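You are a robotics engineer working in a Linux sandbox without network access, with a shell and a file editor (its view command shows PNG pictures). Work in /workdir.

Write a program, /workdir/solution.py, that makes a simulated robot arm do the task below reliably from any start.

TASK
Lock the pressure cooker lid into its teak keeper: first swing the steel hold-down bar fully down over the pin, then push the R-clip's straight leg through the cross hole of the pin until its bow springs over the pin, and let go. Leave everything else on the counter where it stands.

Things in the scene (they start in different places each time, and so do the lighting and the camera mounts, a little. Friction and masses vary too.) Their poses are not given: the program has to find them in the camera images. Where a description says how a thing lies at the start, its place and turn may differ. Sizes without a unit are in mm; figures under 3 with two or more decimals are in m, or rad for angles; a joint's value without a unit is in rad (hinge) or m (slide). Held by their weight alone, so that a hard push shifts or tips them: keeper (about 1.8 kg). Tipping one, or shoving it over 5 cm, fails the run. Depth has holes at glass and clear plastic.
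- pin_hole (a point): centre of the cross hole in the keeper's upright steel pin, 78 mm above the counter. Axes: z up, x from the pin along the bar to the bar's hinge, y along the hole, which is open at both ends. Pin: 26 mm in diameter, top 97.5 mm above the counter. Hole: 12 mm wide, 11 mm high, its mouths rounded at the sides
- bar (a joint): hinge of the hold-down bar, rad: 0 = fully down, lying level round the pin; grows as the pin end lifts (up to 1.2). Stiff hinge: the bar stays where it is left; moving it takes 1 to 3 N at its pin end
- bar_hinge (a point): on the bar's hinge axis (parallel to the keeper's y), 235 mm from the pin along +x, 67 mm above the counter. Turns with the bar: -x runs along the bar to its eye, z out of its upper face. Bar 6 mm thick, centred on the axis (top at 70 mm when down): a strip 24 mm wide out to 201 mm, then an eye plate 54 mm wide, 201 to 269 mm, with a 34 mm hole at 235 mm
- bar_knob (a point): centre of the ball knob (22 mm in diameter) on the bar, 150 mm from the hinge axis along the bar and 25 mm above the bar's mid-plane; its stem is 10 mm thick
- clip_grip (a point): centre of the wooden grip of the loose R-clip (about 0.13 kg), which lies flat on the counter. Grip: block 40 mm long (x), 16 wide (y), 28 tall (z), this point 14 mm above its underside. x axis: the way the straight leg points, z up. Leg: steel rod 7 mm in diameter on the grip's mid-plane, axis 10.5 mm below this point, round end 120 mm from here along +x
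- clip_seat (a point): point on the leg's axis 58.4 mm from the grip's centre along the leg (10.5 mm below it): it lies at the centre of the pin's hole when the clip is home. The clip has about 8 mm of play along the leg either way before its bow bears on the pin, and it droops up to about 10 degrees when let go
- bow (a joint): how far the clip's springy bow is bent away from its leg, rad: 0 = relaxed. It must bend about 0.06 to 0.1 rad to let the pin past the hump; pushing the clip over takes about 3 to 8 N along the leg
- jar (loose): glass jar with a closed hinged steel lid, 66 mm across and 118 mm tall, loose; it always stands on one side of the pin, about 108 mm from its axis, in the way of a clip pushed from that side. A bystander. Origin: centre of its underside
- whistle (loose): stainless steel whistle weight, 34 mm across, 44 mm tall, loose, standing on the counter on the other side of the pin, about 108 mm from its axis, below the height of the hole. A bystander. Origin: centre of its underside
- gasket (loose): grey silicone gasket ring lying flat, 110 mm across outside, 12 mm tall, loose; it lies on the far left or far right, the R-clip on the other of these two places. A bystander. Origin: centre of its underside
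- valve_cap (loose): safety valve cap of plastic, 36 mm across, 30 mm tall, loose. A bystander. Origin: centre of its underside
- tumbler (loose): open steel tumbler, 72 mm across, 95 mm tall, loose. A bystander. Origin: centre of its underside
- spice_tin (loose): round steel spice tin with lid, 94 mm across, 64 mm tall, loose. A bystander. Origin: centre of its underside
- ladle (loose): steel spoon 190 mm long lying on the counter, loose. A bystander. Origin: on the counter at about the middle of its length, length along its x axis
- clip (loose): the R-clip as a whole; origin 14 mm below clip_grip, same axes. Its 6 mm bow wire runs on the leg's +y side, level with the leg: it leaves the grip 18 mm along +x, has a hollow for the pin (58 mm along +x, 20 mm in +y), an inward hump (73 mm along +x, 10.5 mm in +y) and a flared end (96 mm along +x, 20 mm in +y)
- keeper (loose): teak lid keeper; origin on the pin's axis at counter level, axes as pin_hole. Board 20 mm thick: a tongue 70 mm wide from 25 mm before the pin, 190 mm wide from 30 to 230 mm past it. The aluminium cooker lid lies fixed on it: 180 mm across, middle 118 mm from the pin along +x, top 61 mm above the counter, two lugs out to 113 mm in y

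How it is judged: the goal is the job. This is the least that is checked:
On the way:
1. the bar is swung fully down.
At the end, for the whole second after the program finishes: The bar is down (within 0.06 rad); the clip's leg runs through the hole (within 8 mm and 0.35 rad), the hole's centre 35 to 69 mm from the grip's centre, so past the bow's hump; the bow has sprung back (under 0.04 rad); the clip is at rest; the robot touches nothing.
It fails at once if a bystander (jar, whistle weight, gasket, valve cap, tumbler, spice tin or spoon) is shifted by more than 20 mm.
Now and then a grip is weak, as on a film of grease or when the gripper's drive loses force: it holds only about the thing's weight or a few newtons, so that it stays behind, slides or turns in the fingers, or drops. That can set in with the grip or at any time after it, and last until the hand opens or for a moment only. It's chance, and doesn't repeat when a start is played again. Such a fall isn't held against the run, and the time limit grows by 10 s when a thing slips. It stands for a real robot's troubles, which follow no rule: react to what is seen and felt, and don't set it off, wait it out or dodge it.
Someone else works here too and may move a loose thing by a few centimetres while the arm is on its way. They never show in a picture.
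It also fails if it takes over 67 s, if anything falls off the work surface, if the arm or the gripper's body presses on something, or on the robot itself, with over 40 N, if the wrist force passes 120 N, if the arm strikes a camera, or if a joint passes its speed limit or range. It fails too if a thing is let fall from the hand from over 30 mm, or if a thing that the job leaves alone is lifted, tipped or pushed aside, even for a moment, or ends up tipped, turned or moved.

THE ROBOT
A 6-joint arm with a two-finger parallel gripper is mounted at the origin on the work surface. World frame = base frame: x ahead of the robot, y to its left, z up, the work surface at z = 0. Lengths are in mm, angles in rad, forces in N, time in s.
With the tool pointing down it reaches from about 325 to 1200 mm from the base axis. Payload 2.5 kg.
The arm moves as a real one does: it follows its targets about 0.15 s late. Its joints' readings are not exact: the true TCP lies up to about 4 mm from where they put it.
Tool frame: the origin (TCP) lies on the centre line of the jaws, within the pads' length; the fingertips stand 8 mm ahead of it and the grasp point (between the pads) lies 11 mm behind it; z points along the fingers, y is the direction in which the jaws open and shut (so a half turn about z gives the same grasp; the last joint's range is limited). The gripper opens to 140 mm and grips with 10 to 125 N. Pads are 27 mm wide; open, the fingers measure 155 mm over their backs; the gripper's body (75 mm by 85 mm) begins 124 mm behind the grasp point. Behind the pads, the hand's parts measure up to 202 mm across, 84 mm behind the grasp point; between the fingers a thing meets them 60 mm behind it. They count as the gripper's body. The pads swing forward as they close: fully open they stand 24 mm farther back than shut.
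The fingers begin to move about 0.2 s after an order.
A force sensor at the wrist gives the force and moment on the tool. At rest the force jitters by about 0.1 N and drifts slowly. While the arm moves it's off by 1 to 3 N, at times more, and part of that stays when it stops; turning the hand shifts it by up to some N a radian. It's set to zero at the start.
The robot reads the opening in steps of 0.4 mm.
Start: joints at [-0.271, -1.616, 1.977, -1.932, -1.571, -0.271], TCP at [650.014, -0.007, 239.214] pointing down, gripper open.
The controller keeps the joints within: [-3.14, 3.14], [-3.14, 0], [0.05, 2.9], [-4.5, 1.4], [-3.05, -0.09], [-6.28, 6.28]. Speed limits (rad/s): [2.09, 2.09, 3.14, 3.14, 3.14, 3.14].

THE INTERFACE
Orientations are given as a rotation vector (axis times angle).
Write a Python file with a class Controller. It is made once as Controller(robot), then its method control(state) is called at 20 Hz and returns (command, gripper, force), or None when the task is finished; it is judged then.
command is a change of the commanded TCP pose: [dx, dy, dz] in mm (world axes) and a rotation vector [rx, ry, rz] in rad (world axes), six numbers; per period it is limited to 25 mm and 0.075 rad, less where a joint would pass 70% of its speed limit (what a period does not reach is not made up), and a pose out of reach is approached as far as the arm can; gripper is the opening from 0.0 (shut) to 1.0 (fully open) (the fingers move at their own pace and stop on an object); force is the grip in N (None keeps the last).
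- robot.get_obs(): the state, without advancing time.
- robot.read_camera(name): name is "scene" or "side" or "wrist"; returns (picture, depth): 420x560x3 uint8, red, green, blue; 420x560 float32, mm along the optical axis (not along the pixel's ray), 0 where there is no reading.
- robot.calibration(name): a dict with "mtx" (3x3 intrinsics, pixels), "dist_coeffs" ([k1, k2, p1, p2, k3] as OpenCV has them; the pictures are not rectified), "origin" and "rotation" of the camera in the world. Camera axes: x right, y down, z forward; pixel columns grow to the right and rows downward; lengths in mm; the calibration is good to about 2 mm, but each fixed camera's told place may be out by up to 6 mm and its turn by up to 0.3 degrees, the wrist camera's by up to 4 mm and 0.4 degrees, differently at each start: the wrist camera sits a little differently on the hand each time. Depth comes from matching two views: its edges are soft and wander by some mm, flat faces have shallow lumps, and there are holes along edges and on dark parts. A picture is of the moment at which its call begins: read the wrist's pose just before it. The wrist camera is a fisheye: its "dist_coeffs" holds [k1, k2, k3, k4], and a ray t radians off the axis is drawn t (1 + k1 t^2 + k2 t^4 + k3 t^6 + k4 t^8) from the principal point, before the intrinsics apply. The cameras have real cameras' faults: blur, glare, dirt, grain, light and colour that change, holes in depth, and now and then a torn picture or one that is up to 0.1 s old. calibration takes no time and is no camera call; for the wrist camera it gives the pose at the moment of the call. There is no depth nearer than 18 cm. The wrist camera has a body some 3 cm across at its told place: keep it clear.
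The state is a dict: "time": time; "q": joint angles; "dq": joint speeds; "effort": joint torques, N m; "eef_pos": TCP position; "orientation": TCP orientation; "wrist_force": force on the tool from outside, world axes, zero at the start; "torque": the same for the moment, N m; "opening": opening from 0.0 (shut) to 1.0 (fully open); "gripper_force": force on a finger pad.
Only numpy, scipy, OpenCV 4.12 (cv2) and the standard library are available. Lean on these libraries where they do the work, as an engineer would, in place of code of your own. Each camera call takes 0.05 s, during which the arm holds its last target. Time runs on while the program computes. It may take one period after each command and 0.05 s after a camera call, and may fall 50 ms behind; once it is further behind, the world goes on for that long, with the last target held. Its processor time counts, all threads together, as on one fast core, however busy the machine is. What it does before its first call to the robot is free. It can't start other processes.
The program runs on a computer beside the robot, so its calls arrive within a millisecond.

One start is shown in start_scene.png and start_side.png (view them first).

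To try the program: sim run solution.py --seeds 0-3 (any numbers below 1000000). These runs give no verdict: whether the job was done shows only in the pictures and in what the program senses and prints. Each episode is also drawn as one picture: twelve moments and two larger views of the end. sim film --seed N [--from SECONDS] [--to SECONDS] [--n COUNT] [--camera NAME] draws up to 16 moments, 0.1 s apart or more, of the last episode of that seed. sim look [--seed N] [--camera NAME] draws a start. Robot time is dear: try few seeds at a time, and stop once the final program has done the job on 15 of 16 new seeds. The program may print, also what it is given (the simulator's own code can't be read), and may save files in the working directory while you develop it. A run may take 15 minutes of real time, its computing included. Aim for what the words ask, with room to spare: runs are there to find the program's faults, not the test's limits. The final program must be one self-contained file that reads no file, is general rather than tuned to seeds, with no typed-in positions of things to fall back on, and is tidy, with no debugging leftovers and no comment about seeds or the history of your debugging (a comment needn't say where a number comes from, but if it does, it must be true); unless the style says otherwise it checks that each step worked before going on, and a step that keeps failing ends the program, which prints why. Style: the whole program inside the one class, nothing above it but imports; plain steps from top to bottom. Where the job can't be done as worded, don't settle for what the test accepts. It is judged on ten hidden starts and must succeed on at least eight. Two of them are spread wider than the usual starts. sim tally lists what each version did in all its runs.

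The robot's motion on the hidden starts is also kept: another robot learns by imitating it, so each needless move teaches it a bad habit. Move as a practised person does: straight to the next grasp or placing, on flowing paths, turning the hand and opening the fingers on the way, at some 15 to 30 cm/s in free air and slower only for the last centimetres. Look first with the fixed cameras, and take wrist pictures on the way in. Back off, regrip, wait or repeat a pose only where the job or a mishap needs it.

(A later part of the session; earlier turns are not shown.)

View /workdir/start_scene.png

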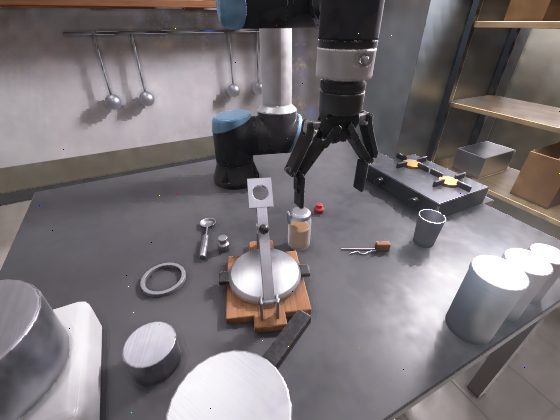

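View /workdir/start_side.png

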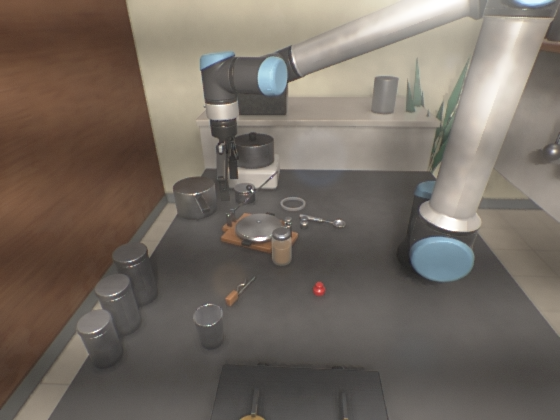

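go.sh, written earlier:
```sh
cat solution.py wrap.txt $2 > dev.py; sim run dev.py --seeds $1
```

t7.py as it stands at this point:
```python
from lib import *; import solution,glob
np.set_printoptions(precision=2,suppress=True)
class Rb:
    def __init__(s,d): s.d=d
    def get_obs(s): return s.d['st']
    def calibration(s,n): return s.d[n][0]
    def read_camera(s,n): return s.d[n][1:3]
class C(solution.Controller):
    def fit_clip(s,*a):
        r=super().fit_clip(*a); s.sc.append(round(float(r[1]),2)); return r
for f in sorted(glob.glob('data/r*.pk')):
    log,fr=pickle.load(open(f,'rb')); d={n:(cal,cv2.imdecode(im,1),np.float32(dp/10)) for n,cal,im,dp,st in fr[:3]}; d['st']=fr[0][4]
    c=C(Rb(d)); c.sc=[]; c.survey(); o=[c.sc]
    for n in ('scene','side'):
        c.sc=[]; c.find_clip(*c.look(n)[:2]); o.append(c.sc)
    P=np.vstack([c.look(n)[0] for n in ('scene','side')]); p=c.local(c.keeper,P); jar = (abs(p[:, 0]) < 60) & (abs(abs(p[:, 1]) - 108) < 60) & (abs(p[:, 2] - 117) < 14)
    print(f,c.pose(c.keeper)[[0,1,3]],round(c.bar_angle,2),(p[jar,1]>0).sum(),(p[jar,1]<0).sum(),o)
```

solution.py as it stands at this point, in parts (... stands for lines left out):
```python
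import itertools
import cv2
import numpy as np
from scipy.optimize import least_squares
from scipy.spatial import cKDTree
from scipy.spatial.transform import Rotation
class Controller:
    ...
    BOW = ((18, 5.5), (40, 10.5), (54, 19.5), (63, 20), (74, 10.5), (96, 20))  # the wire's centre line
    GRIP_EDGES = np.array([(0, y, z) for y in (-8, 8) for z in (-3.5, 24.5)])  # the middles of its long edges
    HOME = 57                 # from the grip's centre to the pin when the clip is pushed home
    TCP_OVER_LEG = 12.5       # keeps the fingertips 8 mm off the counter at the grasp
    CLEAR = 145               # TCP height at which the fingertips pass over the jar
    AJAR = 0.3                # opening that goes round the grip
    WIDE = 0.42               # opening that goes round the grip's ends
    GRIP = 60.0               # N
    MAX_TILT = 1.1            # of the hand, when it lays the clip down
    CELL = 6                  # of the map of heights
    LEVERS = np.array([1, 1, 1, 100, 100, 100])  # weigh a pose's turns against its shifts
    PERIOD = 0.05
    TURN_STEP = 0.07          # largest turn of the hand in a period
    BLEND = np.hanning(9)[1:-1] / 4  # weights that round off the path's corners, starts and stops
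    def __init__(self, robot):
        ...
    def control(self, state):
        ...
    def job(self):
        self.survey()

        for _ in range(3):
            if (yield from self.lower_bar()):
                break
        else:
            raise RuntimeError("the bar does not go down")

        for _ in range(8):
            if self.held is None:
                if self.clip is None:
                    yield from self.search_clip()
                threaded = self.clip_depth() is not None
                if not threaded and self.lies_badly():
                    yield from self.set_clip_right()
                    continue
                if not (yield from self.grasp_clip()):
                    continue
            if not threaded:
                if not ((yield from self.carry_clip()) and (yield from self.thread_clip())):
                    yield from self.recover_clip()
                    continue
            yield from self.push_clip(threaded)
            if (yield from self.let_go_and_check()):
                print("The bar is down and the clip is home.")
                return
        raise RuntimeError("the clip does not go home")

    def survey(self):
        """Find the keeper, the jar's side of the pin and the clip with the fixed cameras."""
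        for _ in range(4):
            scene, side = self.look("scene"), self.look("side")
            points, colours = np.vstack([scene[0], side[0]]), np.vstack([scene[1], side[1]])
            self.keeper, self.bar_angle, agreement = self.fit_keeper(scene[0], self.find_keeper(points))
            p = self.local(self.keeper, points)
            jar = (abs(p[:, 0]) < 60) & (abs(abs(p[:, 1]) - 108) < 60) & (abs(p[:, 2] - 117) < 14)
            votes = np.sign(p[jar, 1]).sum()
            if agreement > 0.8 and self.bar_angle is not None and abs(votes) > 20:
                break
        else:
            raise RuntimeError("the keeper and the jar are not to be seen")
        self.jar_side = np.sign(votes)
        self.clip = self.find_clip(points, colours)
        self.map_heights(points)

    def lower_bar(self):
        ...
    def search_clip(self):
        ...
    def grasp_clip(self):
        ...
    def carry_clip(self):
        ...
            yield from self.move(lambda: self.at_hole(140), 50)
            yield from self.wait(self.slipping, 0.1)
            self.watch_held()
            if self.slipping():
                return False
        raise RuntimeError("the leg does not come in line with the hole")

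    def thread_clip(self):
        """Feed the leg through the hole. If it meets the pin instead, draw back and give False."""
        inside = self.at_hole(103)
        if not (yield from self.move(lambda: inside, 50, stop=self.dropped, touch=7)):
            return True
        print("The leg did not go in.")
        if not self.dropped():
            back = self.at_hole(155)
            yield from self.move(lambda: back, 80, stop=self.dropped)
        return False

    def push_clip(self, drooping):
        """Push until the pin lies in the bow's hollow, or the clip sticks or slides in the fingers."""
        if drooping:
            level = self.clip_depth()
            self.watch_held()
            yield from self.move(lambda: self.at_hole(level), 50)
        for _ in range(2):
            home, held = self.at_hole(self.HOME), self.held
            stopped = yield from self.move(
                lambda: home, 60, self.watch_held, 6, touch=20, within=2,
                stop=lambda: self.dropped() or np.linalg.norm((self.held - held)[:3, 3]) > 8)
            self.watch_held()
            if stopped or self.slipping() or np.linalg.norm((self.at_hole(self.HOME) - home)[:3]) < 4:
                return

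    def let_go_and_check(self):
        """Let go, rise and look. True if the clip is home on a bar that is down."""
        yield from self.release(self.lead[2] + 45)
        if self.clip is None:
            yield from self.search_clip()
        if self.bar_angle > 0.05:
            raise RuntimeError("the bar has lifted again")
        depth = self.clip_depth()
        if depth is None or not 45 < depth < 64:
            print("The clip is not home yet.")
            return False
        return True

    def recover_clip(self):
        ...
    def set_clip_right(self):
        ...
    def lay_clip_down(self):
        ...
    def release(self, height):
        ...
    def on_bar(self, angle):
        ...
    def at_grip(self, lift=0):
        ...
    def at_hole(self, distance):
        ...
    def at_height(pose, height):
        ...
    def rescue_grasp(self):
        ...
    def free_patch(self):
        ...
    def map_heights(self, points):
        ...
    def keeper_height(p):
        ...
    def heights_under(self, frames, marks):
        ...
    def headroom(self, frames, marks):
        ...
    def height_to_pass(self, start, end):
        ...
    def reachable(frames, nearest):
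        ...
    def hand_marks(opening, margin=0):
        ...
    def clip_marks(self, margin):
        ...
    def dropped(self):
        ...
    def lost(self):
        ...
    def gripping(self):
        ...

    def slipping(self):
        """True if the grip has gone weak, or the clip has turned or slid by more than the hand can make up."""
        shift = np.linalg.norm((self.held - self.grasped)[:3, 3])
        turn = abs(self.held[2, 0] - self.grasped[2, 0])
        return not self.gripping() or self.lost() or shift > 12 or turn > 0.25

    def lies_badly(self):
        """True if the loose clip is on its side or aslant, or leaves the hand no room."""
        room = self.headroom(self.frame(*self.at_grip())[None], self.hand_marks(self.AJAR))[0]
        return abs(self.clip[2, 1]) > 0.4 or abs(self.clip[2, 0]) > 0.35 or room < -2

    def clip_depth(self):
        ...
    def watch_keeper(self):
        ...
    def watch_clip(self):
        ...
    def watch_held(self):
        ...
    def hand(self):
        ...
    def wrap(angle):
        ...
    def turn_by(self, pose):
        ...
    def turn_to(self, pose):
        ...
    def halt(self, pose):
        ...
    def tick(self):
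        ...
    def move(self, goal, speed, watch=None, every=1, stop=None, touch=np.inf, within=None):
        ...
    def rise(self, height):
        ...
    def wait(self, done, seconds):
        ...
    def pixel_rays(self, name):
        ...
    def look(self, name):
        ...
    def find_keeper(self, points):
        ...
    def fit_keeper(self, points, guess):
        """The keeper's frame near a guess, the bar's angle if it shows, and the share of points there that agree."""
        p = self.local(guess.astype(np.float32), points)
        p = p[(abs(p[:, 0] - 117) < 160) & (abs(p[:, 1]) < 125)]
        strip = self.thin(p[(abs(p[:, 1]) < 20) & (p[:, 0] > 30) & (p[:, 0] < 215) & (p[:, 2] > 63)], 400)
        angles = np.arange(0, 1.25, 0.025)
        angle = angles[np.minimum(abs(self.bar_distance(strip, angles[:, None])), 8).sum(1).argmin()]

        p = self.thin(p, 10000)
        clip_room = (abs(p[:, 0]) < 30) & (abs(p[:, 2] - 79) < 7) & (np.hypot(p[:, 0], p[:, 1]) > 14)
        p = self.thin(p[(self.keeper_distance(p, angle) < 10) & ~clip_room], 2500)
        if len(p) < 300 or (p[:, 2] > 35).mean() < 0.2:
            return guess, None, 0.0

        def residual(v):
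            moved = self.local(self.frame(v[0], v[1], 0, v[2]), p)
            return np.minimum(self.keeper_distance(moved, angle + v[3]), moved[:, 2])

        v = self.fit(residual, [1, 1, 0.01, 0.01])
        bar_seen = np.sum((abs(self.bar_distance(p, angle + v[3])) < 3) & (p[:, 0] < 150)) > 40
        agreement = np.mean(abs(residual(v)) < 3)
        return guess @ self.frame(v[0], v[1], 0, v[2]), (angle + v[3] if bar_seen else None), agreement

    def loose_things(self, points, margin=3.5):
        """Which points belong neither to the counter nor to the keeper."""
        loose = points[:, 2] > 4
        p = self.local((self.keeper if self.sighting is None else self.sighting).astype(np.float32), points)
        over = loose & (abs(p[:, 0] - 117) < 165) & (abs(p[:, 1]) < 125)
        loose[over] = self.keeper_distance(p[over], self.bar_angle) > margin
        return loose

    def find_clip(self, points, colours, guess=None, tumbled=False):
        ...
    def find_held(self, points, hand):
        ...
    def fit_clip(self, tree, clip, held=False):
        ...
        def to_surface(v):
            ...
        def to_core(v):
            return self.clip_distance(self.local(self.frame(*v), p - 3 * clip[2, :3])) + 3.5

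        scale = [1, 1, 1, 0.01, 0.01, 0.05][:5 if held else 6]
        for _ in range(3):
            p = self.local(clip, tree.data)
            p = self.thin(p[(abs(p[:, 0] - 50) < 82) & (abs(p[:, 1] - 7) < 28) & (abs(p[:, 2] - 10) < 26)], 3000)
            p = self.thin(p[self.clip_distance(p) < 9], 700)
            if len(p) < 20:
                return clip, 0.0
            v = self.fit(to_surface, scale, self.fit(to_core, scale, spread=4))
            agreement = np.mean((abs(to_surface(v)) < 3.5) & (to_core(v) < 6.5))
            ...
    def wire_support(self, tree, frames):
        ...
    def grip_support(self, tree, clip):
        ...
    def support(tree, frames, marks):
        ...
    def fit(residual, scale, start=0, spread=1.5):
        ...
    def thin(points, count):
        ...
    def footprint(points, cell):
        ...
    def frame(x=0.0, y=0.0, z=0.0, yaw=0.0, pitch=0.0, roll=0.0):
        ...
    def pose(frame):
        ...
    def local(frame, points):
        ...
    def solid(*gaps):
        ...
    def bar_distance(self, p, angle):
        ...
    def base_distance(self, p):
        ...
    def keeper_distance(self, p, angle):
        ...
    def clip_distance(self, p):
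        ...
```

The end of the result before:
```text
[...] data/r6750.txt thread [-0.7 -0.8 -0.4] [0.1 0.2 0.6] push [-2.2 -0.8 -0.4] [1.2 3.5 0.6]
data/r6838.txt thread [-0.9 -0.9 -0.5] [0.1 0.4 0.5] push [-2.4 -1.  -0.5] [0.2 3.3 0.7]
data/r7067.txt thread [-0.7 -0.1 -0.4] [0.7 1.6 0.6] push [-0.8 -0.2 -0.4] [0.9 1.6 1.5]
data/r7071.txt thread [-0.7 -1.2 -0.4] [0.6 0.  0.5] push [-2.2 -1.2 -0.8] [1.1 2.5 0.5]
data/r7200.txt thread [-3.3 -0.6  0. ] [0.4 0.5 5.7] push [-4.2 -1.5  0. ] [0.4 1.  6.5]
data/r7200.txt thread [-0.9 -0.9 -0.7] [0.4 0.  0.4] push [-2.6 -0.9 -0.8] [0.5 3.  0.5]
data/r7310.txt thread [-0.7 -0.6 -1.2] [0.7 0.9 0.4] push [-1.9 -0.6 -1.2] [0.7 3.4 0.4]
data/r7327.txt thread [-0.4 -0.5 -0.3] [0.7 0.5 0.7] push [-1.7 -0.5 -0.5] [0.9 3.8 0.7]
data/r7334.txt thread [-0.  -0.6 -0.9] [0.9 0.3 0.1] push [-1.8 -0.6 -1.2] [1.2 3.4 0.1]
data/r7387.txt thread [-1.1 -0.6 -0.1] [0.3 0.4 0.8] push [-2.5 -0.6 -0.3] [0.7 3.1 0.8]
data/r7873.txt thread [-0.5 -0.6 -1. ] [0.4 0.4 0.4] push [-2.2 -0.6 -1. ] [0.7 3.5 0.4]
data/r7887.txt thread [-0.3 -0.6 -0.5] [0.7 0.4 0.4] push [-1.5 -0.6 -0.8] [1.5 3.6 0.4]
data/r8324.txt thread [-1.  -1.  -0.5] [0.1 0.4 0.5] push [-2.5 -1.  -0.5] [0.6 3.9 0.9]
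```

```bash
cd /workdir; python3 - <<'E'
s=open('solution.py').read()
def rep(a,b,n=1):
    global s
    assert s.count(a)>=1,a
    s=s.replace(a,b)
def section(start,end,new):
    global s
    i=s.index(start); j=s.index(end,i); s=s[:i]+new+s[j:]
section("    def thread_clip","    def let_go_and_check",'''    def thread_clip(self):
        """Feed the leg through the hole. If it meets the pin instead, draw back and give False."""
        inside, back = self.at_hole(103), self.at_hole(160)
        keeper, force, ahead = self.keeper, self.state["wrist_force"], self.frame(*inside)[:3, 0]

        def blocked():  # a few newtons on the pin are enough to swing the keeper round
            return self.dropped() or self.shoved(keeper) or (force - self.state["wrist_force"]) @ ahead > 2.5

        if not (yield from self.move(lambda: inside, 50, self.watch_keeper, 7, blocked, touch=4.5)):
            return True
        print("The leg did not go in.")
        yield from self.move(lambda: back, 80, stop=self.dropped)
        return False

    def push_clip(self, drooping):
        """Push until the pin lies in the bow's hollow, or the clip sticks or slides in the fingers."""
        if drooping:
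            depth = self.clip_depth()
            self.watch_held()
            yield from self.move(lambda: self.at_hole(depth), 50)
        keeper, held = self.keeper, self.held

        def blocked():
            return self.dropped() or self.shoved(keeper) or np.linalg.norm((self.held - held)[:3, 3]) > 8

        for _ in range(2):
            home = self.at_hole(self.HOME)
            if (yield from self.move(lambda: home, 60, self.watch_held, 6, blocked, touch=20, within=2)):
                return
            self.watch_held()
            if self.slipping() or np.linalg.norm((self.at_hole(self.HOME) - home)[:3]) < 4:
                return

''')
rep('''    def lies_badly(self):''','''    def shoved(self, keeper):
        """True if the last picture shows the keeper turned or shifted from this frame."""
        if self.sighting is None:
            return False
        x, y, _, yaw, _, _ = self.pose(np.linalg.inv(keeper) @ self.sighting)
        return abs(yaw) > 0.03 or np.hypot(x, y) > 12

    def lies_badly(self):''')
open('solution.py','w').write(s)
E
cat > miss.txt <<'E'

_B2=Controller
class Controller(_B2):
    n=0
    def thread_clip(s):
        s.n+=1
        if s.n==1:
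            tag=int(s.robot.frames[0][1]['origin'][0]*100%100000)
            off={7200:(0,0,7),5115:(0,8,0),7071:(0,0,2.5)}[tag]; keep=s.held
            s.held=keep@s.frame(*-np.array(off)); yield from s.move(lambda:s.at_hole(142),20,within=.5)
            k=s.pose(s.keeper); r=yield from super().thread_clip(); s.held=keep; s.watch_keeper(); print('TEST',off,r,'keeper moved',s.pose(s.sighting)-k); return r
        return (yield from super().thread_clip())
E
bash go.sh 33-35 miss.txt; sim tally | tail -2
```

```text
seed 33: ran (14.38 s, 0.38 s of it while the program computed)
  peaks (forces smoothed over 0.04 s; joint_speed as a share of its limit): {'wrist_N': 23.82, 'joint_speed': 0.45}; upsets: ['clip was moved 18 mm at 4.6 s']
  printed:
    tag 7071
    TEST (0, 0, 2.5) True keeper moved [-0.232  0.164  0.    -0.001  0.     0.   ]
    The bar is down and the clip is home.
    tag 7071 t 13.0 lower@0.1 grasp@3.9 carry@7.0 thread@9.2 push@10.7 let@12.1 depth 58.60062559256328 bar -0.001 pics 25 weak ticks 0
seed 34: ran (20.24 s, 0.49 s of it while the program computed)
  peaks (forces smoothed over 0.04 s; joint_speed as a share of its limit): {'wrist_N': 31.6, 'joint_speed': 0.39}
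  printed:
    tag 5115
    The leg did not go in.
    TEST (0, 8, 0) False keeper moved [ 0.879 -7.087  0.     0.039  0.     0.   ]
    The bar is down and the clip is home.
    tag 5115 t 18.8 lower@0.1 grasp@4.1 carry@8.2 thread@12.4 recover@14.6 carry@14.8 thread@15.8 push@16.6 let@17.9 depth 57.8302276731165 bar -0.001 pics 39 weak ticks 0
seed 35: ran (5.28 s, 0.53 s of it while the program computed)
  peaks (forces smoothed over 0.04 s; joint_speed as a share of its limit): {'wrist_N': 21.76, 'joint_speed': 0.23}; upsets: ['clip was moved 22 mm at 1.5 s']
  printed:
    tag 7200
    The clip cannot be used as it lies.
    Gave up: the clip lies where the hand has no room to take it.
    tag 7200 t 3.7 lower@0.1 search@3.7 set@3.7 depth None bar -0.001 pics 6 weak ticks 0
seed 33 drawn, picture: /workdir/pics/film_74_33.png
seed 34 drawn, picture: /workdir/pics/film_74_34.png
seed 35 drawn, picture: /workdir/pics/film_74_35.png
3 run
version 15, dev.py: 3 runs, on seeds 33-35; peak wrist force 32 N, highest fall 2 mm, largest shift of a thing to be left alone 0 mm
The program as it stands hasn't run.
```

```bash
cd /workdir; cat data/r7200.txt; python3 t7.py
```

```text
0.05   K [470.61  -89.599   0.313] 0.410 0.93
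0.05      fit False [508.45  178.236   1.625   0.785  -0.033   0.053] 0.55
0.05      fit False [688.195  11.959  24.629   1.923   0.191  -0.094] 0.06
0.05      fit False [697.277 -14.949  29.475  -1.22    0.135   0.107] 0.12
0.05 >> lower_bar
0.05   K [469.165 -88.322   0.316] 0.412 0.97
0.97   K [461.542 -98.511   0.339] 0.438 0.96
3.72   K [469.955 -89.679   0.315] -0.001 0.98
3.72 << lower_bar True
3.72 >> search_clip
3.72      fit False [511.505 154.034   3.308   0.762  -0.     -0.009] 0.97
3.72      fit False [511.505 154.034   3.308   0.762  -0.     -0.009] 0.97
3.72      fit False [511.505 154.034   3.308   0.762  -0.     -0.009] 0.97
3.72 << search_clip None
3.72 room [-21.935] [511.505 154.034   3.308   0.762  -0.     -0.009] True
3.72 >> set_clip_right
Traceback (most recent call last):
  File "/workdir/t7.py", line 13, in <module>
    c=C(Rb(d)); c.sc=[]; c.survey(); o=[c.sc]
  File "/workdir/solution.py", line 38, in __init__
    self.rays = {name: self.pixel_rays(name) for name in ("scene", "side", "wrist")}
                       ~~~~~~~~~~~~~~~^^^^^^
  File "/workdir/solution.py", line 639, in pixel_rays
    cal = self.robot.calibration(name)
  File "/workdir/t7.py", line 6, in calibration
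    def calibration(s,n): return s.d[n][0]
                                 ~~~^^^
KeyError: 'wrist'
```

```bash
cd /workdir; python3 - <<'E'
s=open('solution.py').read()
def rep(a,b,n=1):
    global s
    assert s.count(a)>=1,a
    s=s.replace(a,b)
rep("agreement = np.mean((abs(to_surface(v)) < 3.5) & (to_core(v) < 6.5))","agreement = np.mean(abs(to_surface(v)) < 3.5)")
rep('''            raise RuntimeError("the bar does not go down")

''','''            raise RuntimeError("the bar does not go down")

        if self.clip is None:  # the raised bar or the hand hid it
            yield from self.search_clip()
            self.map_heights(np.vstack([self.look("scene")[0], self.look("side")[0]]))

''')
rep('''        self.clip = self.find_clip(points, colours)
''','''        for view in ((points, colours), scene[:2], side[:2]):
            self.clip = self.find_clip(*view)
            if self.clip is not None:
                break
''')
open('solution.py','w').write(s)
E
sed -i "s/    log,fr=pickle.load(open(f,'rb')); d=/    log,fr=pickle.load(open(f,'rb')); fr=fr[:2]+[x for x in fr if x[0]=='wrist'][:1]; d=/" t7.py; python3 t7.py
cat > hid.txt <<'E'

_B2=Controller
class Controller(_B2):
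    def survey(s):
        f=s.find_clip; s.find_clip=lambda *a,**k: None; super().survey(); s.find_clip=f
E
bash go.sh 35 hid.txt
```

```text
seed 35: ran (14.4 s, 0.4 s of it while the program computed)
  peaks (forces smoothed over 0.04 s; joint_speed as a share of its limit): {'wrist_N': 21.76, 'joint_speed': 0.4}; upsets: ['clip was moved 22 mm at 1.2 s']
  printed:
    tag 7200
    The bar is down and the clip is home.
    tag 7200 t 13.1 lower@0.1 search@3.5 grasp@3.5 carry@6.8 thread@9.9 push@10.8 let@12.1 depth 59.121493323138466 bar -0.001 pics 29 weak ticks 0
seed 35 drawn, picture: /workdir/pics/film_75_35.png
1 run
Traceback (most recent call last):
  File "/workdir/t7.py", line 13, in <module>
    c=C(Rb(d)); c.sc=[]; c.survey(); o=[c.sc]
                         ~~~~~~~~^^
  File "/workdir/solution.py", line 110, in survey
    raise RuntimeError("the keeper and the jar are not to be seen")
RuntimeError: the keeper and the jar are not to be seen
```

```bash
cd /workdir; python3 - <<'E'
s=open('t7.py').read()
s=s.replace("c=C(Rb(d)); c.sc=[]; c.survey(); o=[c.sc]","""c=C(Rb(d)); c.sc=[]
    try: c.survey()
    except RuntimeError: print('FAIL',f,[x[0] for x in fr],open(f[:-2]+'txt').read()[:400]); continue
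    o=[c.sc]""")
open('t7.py','w').write(s)
E
python3 t7.py
```

```text
FAIL data/r5115.pk ['scene', 'side', 'wrist'] 0.06   K [439.817  -3.117   0.108] 9.000 0.94
0.06   K [440.228  -3.052   0.107] 0.664 0.93
0.06      fit False [ 535.556 -265.601    3.244   -2.453    0.004    0.021] 0.75
0.06      fit False [918.472 175.501  16.189   2.548   0.065  -0.148] 0.02
0.06      fit False [ 725.96  -359.262   20.867    1.323    0.127    0.014] 0.09
0.06      fit False [582.897 633.897  24.603  -1.47    0.031  -0.73 ] 0
data/r5158.pk [467.31  99.01  -0.33] 0.38 476 2 [[0.85], [0.95], [0.37, 0.05, 0.03]]
data/r5354.pk [486.97 -78.91   0.06] 0.86 301 0 [[0.76], [0.83], [0.74, 0.15]]
data/r5457.pk [520.21  49.63  -0.34] 0.88 502 0 [[0.79, 0.22, 0.17, 0.06], [0.96], [0.19, 0.1, 0.12, 0.2]]
data/r5568.pk [423.11  41.66  -0.29] 0.76 399 0 [[0.9], [0.94], [0.12, 0.04, 0.11]]
data/r5653.pk [515.77 138.53  -0.32] 0.72 488 0 [[0.88], [0.96], [0.07, 0.12]]
data/r5736.pk [446.32 107.6    0.31] 0.55 1 340 [[0.87], [0.11, 0.67], [0.86]]
data/r6090.pk [512.9  133.72  -0.15] 0.39 509 4 [[0.84], [0.08, 0.05, 0.09, 0.42], [0.88]]
data/r6094.pk [490.76  -8.05  -0.02] 0.79 1 409 [[0.81], [0.86], [0.77]]
data/r6099.pk [453.3   36.18  -0.27] 0.77 0 357 [[0.86], [0.98], [0.14, 0.21, 0.13, 0.08]]
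data/r6197.pk [ 428.81 -141.96   -0.1 ] 0.35 397 1 [[0.67, 0.12], [0.57, 0.05], [0.77, 0.12]]
data/r6211.pk [469.28   6.83   0.2 ] 0.82 1 433 [[0.77, 0.2, 0.24, 0.08], [0.97], [0.19, 0.04]]
data/r6511.pk [451.55  95.07   0.15] 0.88 1 390 [[0.78, 0.04, 0.04, 0.03], [0.04, 0.04], [0.82]]
data/r6673.pk [451.87 -17.26   0.01] 0.62 2 382 [[0.75, 0.12, 0.07, 0.02], [0.92], [0.12, 0.16]]
data/r6688.pk [439.84 -96.14   0.11] 0.65 1 400 [[0.82], [0.66, 0.17, 0.09, 0.04], [0.81]]
data/r6697.pk [473.9  -16.73  -0.3 ] 0.98 0 388 [[0.88], [0.99], [0.38, 0.13]]
data/r6750.pk [511.34   1.24  -0.09] 0.49 2 418 [[0.79, 0.07, 0.11], [0.08, 0.03, 0.78], [0.72, 0.12]]
data/r6838.pk [463.99 -97.75   0.  ] 0.72 393 0 [[0.65, 0.26, 0.08], [0.76, 0.2, 0.06], [0.82]]
data/r7067.pk [537.38   0.28  -0.29] 0.74 471 0 [[0.8, 0.12, 0.06, 0.16], [0.64, 0.12, 0.06], [0.08, 0.78, 0.05, 0.09]]
data/r7071.pk [492.55 -67.83  -0.17] 0.73 410 0 [[0.82], [0.94], [0.14]]
data/r7200.pk [470.6  -89.63   0.31] 0.41 1 350 [[0.65, 0.1, 0.17], [0.86], [0.71, 0.05]]
data/r7310.pk [459.68 -23.51   0.06] 0.41 340 2 [[0.87], [0.93], [0.14, 0.13, 0.06, 0.04]]
data/r7327.pk [439.68  -2.28  -0.12] 0.96 1 365 [[0.74, 0.06, 0.12, 0.12], [0.77, 0.13, 0.12, 0.07], [0.68]]
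data/r7334.pk [ 479.55 -113.13    0.26] 0.76 0 433 [[0.81], [0.78, 0.12, 0.06, 0.03], [0.76, 0.16]]
data/r7387.pk [ 430.34 -111.11   -0.29] 0.74 3 350 [[0.73, 0.21, 0.12, 0.07], [0.73, 0.04, 0.05, 0.03], [0.66]]
data/r7873.pk [488.04  38.11  -0.17] 0.4 445 2 [[0.74, 0.22, 0.21], [0.93], [0.23, 0.12, 0.19]]
data/r7887.pk [491.39 -46.03  -0.11] 0.75 0 420 [[0.78, 0.13, 0.14], [0.87], [0.35, 0.04, 0.1]]
data/r8324.pk [451.76 125.25  -0.12] 0.79 405 0 [[0.7, 0.12, 0.12], [0.89], [0.14, 0.12, 0.13]]
```

```bash
cd /workdir; python3 - <<'E'
s=open('solution.py').read()
def rep(a,b,n=1):
    global s
    assert s.count(a)>=1,a
    s=s.replace(a,b)
def section(start,end,new):
    global s
    i=s.index(start); j=s.index(end,i); s=s[:i]+new+s[j:]
section("        bar_seen = np.sum","    def loose_things",'''        correction, angle = self.frame(v[0], v[1], 0, v[2]), angle + v[3]
        agreement = np.mean(abs(residual(v)) < 3)
        p = self.local(correction, p)
        on_bar = (abs(self.bar_distance(p, angle)) < 3) & (np.hypot(p[:, 0] - 235, p[:, 2] - 67) > 85)
        return guess @ correction, (angle if on_bar.sum() > 40 else None), agreement

''')
open('solution.py','w').write(s)
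E
python3 t7.py | grep -c FAIL; sim run solution.py --seeds 100-107; sim tally | tail -2
```

```text
0
seed 100: ran (14.35 s, 0.25 s of it while the program computed)
  peaks (forces smoothed over 0.04 s; joint_speed as a share of its limit): {'wrist_N': 24.57, 'joint_speed': 0.55}
  printed:
    The bar is down and the clip is home.
seed 101: ran (14.23 s, 0.43 s of it while the program computed)
  peaks (forces smoothed over 0.04 s; joint_speed as a share of its limit): {'wrist_N': 25.11, 'joint_speed': 0.61}
  printed:
    The bar is down and the clip is home.
seed 102: ran (14.05 s, 0.5 s of it while the program computed)
  peaks (forces smoothed over 0.04 s; joint_speed as a share of its limit): {'wrist_N': 20.53, 'joint_speed': 0.48}; upsets: ['clip was moved 26 mm at 4.9 s']
  printed:
    The bar is down and the clip is home.
seed 103: ran (15.97 s, 0.62 s of it while the program computed)
  peaks (forces smoothed over 0.04 s; joint_speed as a share of its limit): {'wrist_N': 30.29, 'joint_speed': 0.54}; upsets: ['clip was moved 18 mm at 5.5 s']
  printed:
    The bar is down and the clip is home.
seed 104: ran (14.77 s, 0.27 s of it while the program computed)
  peaks (forces smoothed over 0.04 s; joint_speed as a share of its limit): {'wrist_N': 18.18, 'joint_speed': 0.38}
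  printed:
    The bar is down and the clip is home.
seed 105: ran (16.37 s, 0.47 s of it while the program computed)
  peaks (forces smoothed over 0.04 s; joint_speed as a share of its limit): {'wrist_N': 23.22, 'joint_speed': 0.61}; upsets: ['clip was moved 29 mm at 4.8 s']
  printed:
    The bar is down and the clip is home.
seed 106: ran (16.33 s, 0.23 s of it while the program computed)
  peaks (forces smoothed over 0.04 s; joint_speed as a share of its limit): {'wrist_N': 20.13, 'joint_speed': 0.36}
  printed:
    The bar is down and the clip is home.
seed 107: ran (15.18 s, 0.23 s of it while the program computed)
  peaks (forces smoothed over 0.04 s; joint_speed as a share of its limit): {'wrist_N': 22.55, 'joint_speed': 0.41}
  printed:
    The bar is down and the clip is home.
seed 100 drawn, picture: /workdir/pics/film_83_100.png
seed 101 drawn, picture: /workdir/pics/film_83_101.png
seed 102 drawn, picture: /workdir/pics/film_83_102.png
seed 103 drawn, picture: /workdir/pics/film_83_103.png
seed 104 drawn, picture: /workdir/pics/film_83_104.png
seed 105 drawn, picture: /workdir/pics/film_83_105.png
seed 106 drawn, picture: /workdir/pics/film_83_106.png
seed 107 drawn, picture: /workdir/pics/film_83_107.png
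8 run
version 16, dev.py: 1 runs, on seeds 35; peak wrist force 22 N, highest fall 2 mm, largest shift of a thing to be left alone 0 mm
version 17, solution.py as it stands: 8 runs, on seeds 100-107; peak wrist force 30 N, highest fall 2 mm, largest shift of a thing to be left alone 0 mm
```

```bash
cd /workdir; sim run solution.py --seeds 108-115 | grep -v drawn; sim tally | tail -1; python3 -c "
import cv2,numpy as np,glob
o=[cv2.resize(cv2.imread(sorted(glob.glob(f'pics/film_*_{k}.png'))[-1])[675+75:675+285,170:450],None,fx=1.6,fy=1.6,interpolation=cv2.INTER_CUBIC) for k in range(100,116)]
cv2.imwrite('pics/d.png',np.vstack([np.hstack(o[i:i+4]) for i in range(0,16,4)]))"
```

View /workdir/pics/d.png

```text
seed 108: ran (16.19 s, 0.44 s of it while the program computed)
  peaks (forces smoothed over 0.04 s; joint_speed as a share of its limit): {'wrist_N': 19.81, 'joint_speed': 0.38}; upsets: ['clip was moved 27 mm at 4.4 s']
  printed:
    The bar is down and the clip is home.
seed 109: ran (18.59 s, 0.29 s of it while the program computed)
  peaks (forces smoothed over 0.04 s; joint_speed as a share of its limit): {'wrist_N': 23.31, 'joint_speed': 0.27}
  printed:
    The clip has slipped.
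    The bar is down and the clip is home.
seed 110: ran (15.92 s, 0.23 s of it while the program computed)
  peaks (forces smoothed over 0.04 s; joint_speed as a share of its limit): {'wrist_N': 22.28, 'joint_speed': 0.38}
  printed:
    The bar is down and the clip is home.
seed 111: ran (14.36 s, 0.36 s of it while the program computed)
  peaks (forces smoothed over 0.04 s; joint_speed as a share of its limit): {'wrist_N': 28.56, 'joint_speed': 0.45}
  printed:
    The bar is down and the clip is home.
seed 112: ran (13.87 s, 0.23 s of it while the program computed)
  peaks (forces smoothed over 0.04 s; joint_speed as a share of its limit): {'wrist_N': 29.44, 'joint_speed': 0.42}
  printed:
    The bar is down and the clip is home.
seed 113: ran (16.52 s, 0.42 s of it while the program computed)
  peaks (forces smoothed over 0.04 s; joint_speed as a share of its limit): {'wrist_N': 21.2, 'joint_speed': 0.46}
  printed:
    The bar is down and the clip is home.
seed 114: ran (13.9 s, 0.4 s of it while the program computed)
  peaks (forces smoothed over 0.04 s; joint_speed as a share of its limit): {'wrist_N': 19.17, 'joint_speed': 0.36}
  printed:
    The bar is down and the clip is home.
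seed 115: ran (15.27 s, 0.37 s of it while the program computed)
  peaks (forces smoothed over 0.04 s; joint_speed as a share of its limit): {'wrist_N': 28.5, 'joint_speed': 0.28}
  printed:
    The bar is down and the clip is home.
8 run
version 17, solution.py as it stands: 16 runs, on seeds 100-115; peak wrist force 30 N, highest fall 34 mm, largest shift of a thing to be left alone 0 mm
```

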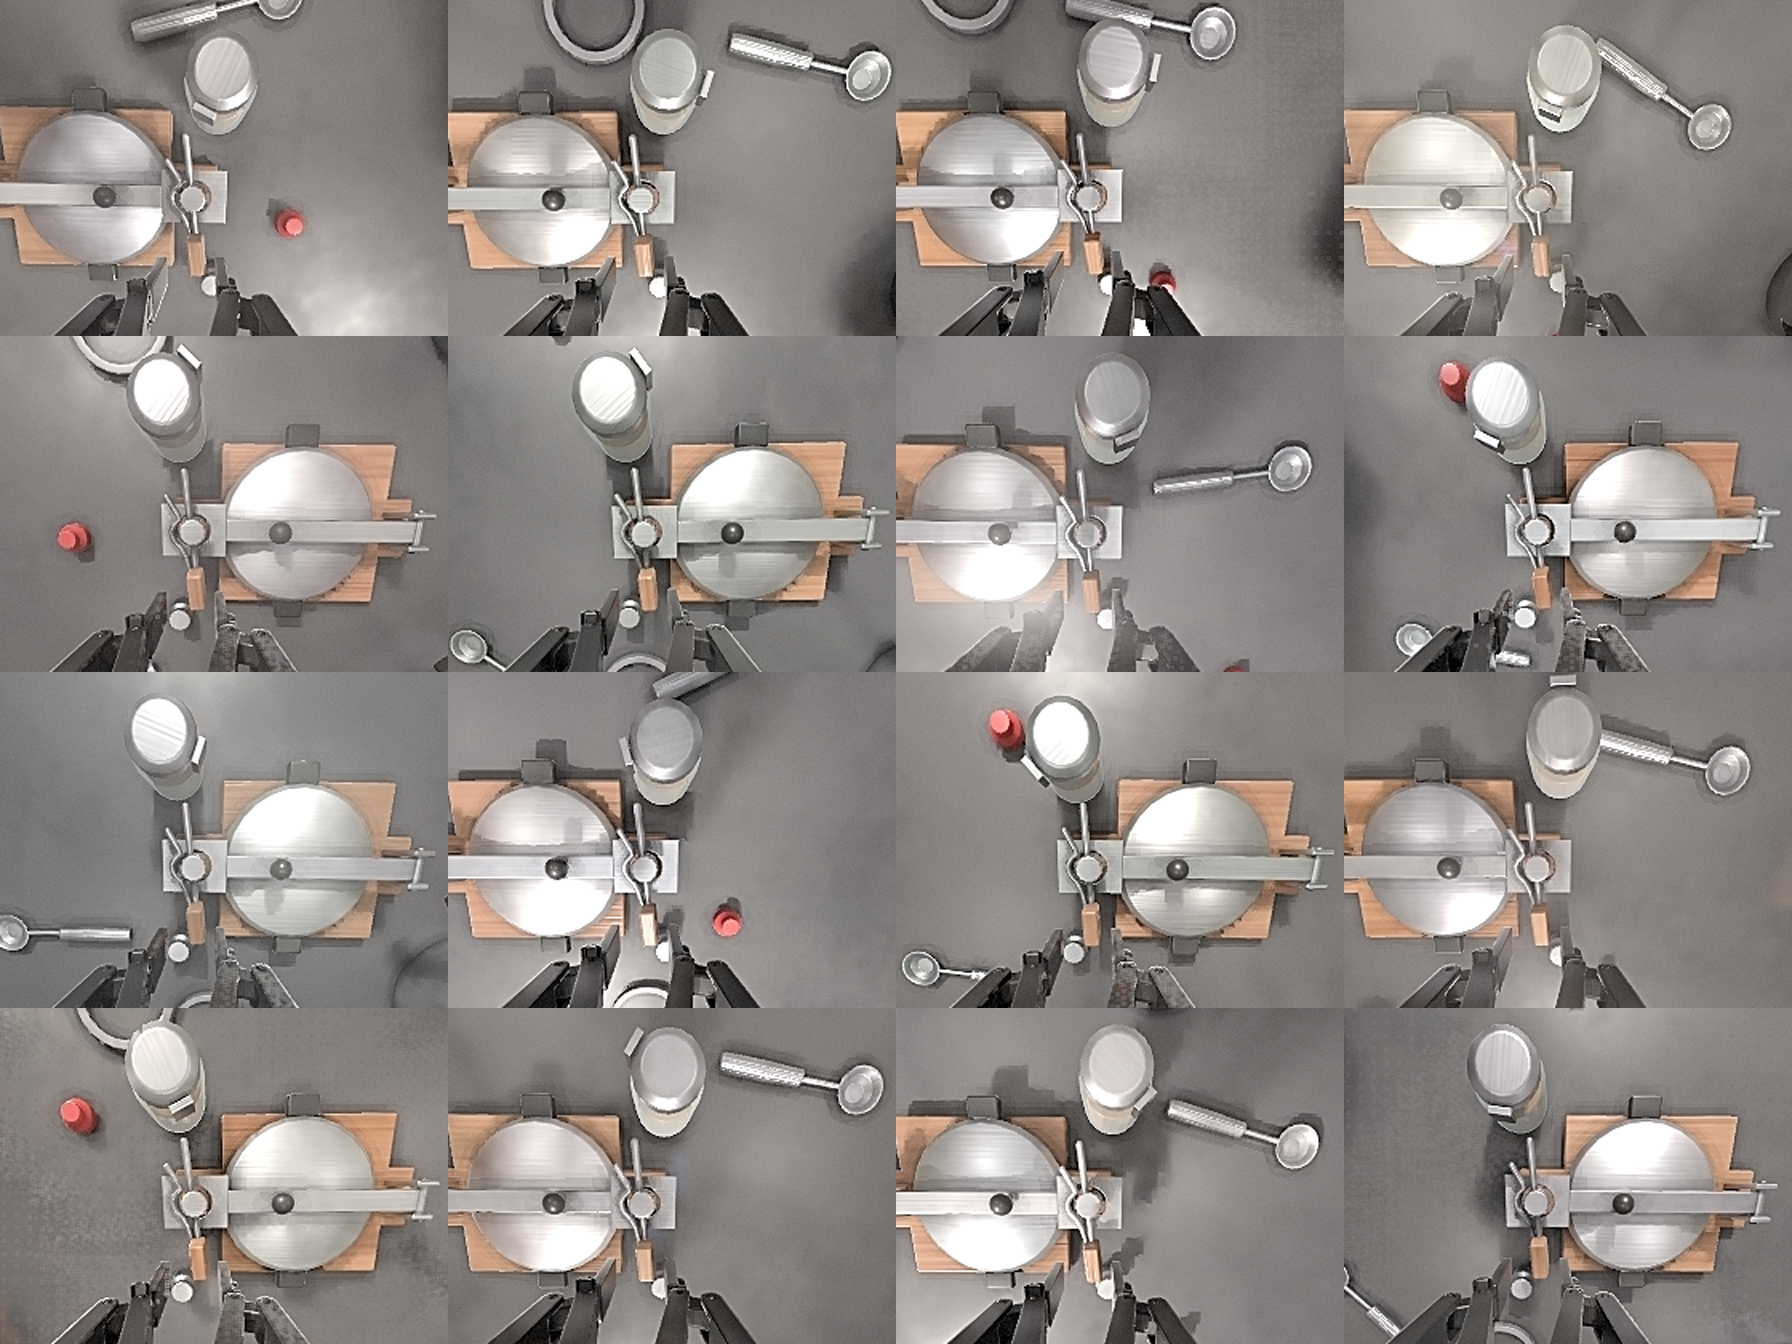

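```bash
cd /workdir; sim film --seed 109 --from 6.4 --to 10.9 --camera wrist; grep -nE 'seed|debug|open\(|pickle' solution.py; wc -l solution.py; awk 'length>120' solution.py
```

```text
picture: /workdir/pics/part_6_109.png
736:        seeds = (red - blue > 0.2 * red) & (green - blue > 0.15 * (red - blue)) & (red > 1.1 * green)
738:            seeds = (seeds | (abs(points[:, 2] - 27) < 6)) & (np.hypot(*(points[:, :2] - guess[:2, 3]).T) < 100)
739:        seeds = points[seeds & (points[:, 2] > 10 if tumbled else abs(points[:, 2] - 28) < 8)]
740:        seeds = seeds[self.loose_things(seeds, 9)]
741:        view, index = self.footprint(seeds, 6)
743:        blobs = [seeds[labels == label] for label in np.unique(labels)]
902 solution.py
```

View /workdir/pics/part_6_109.png

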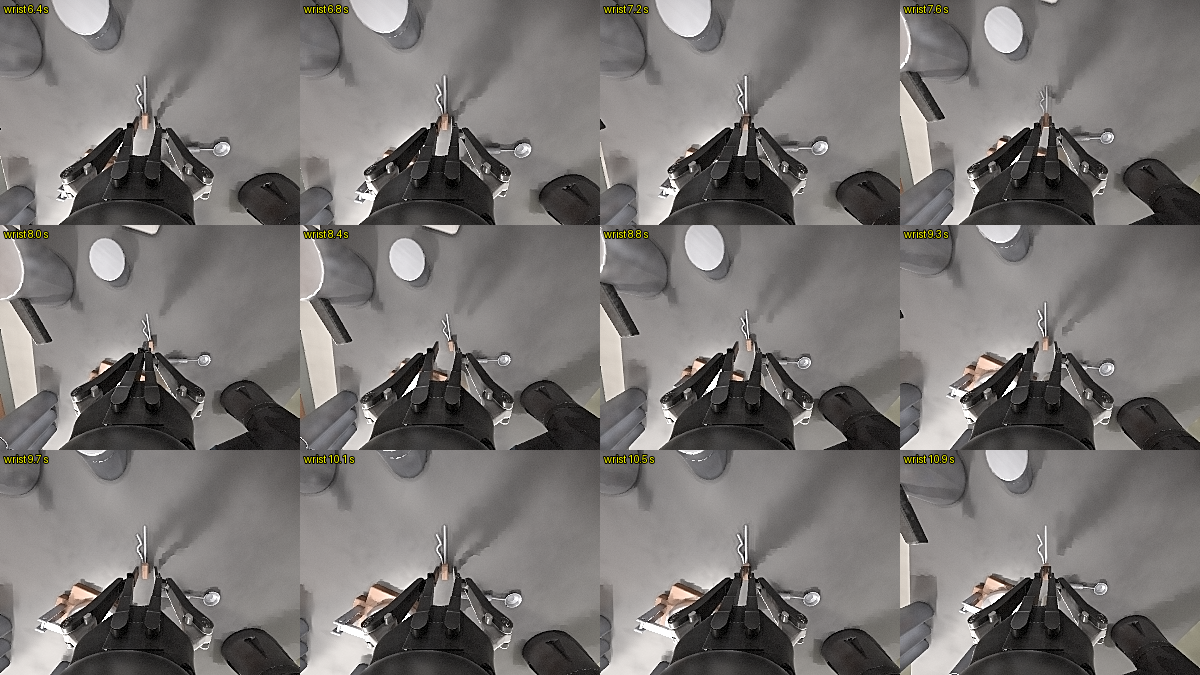

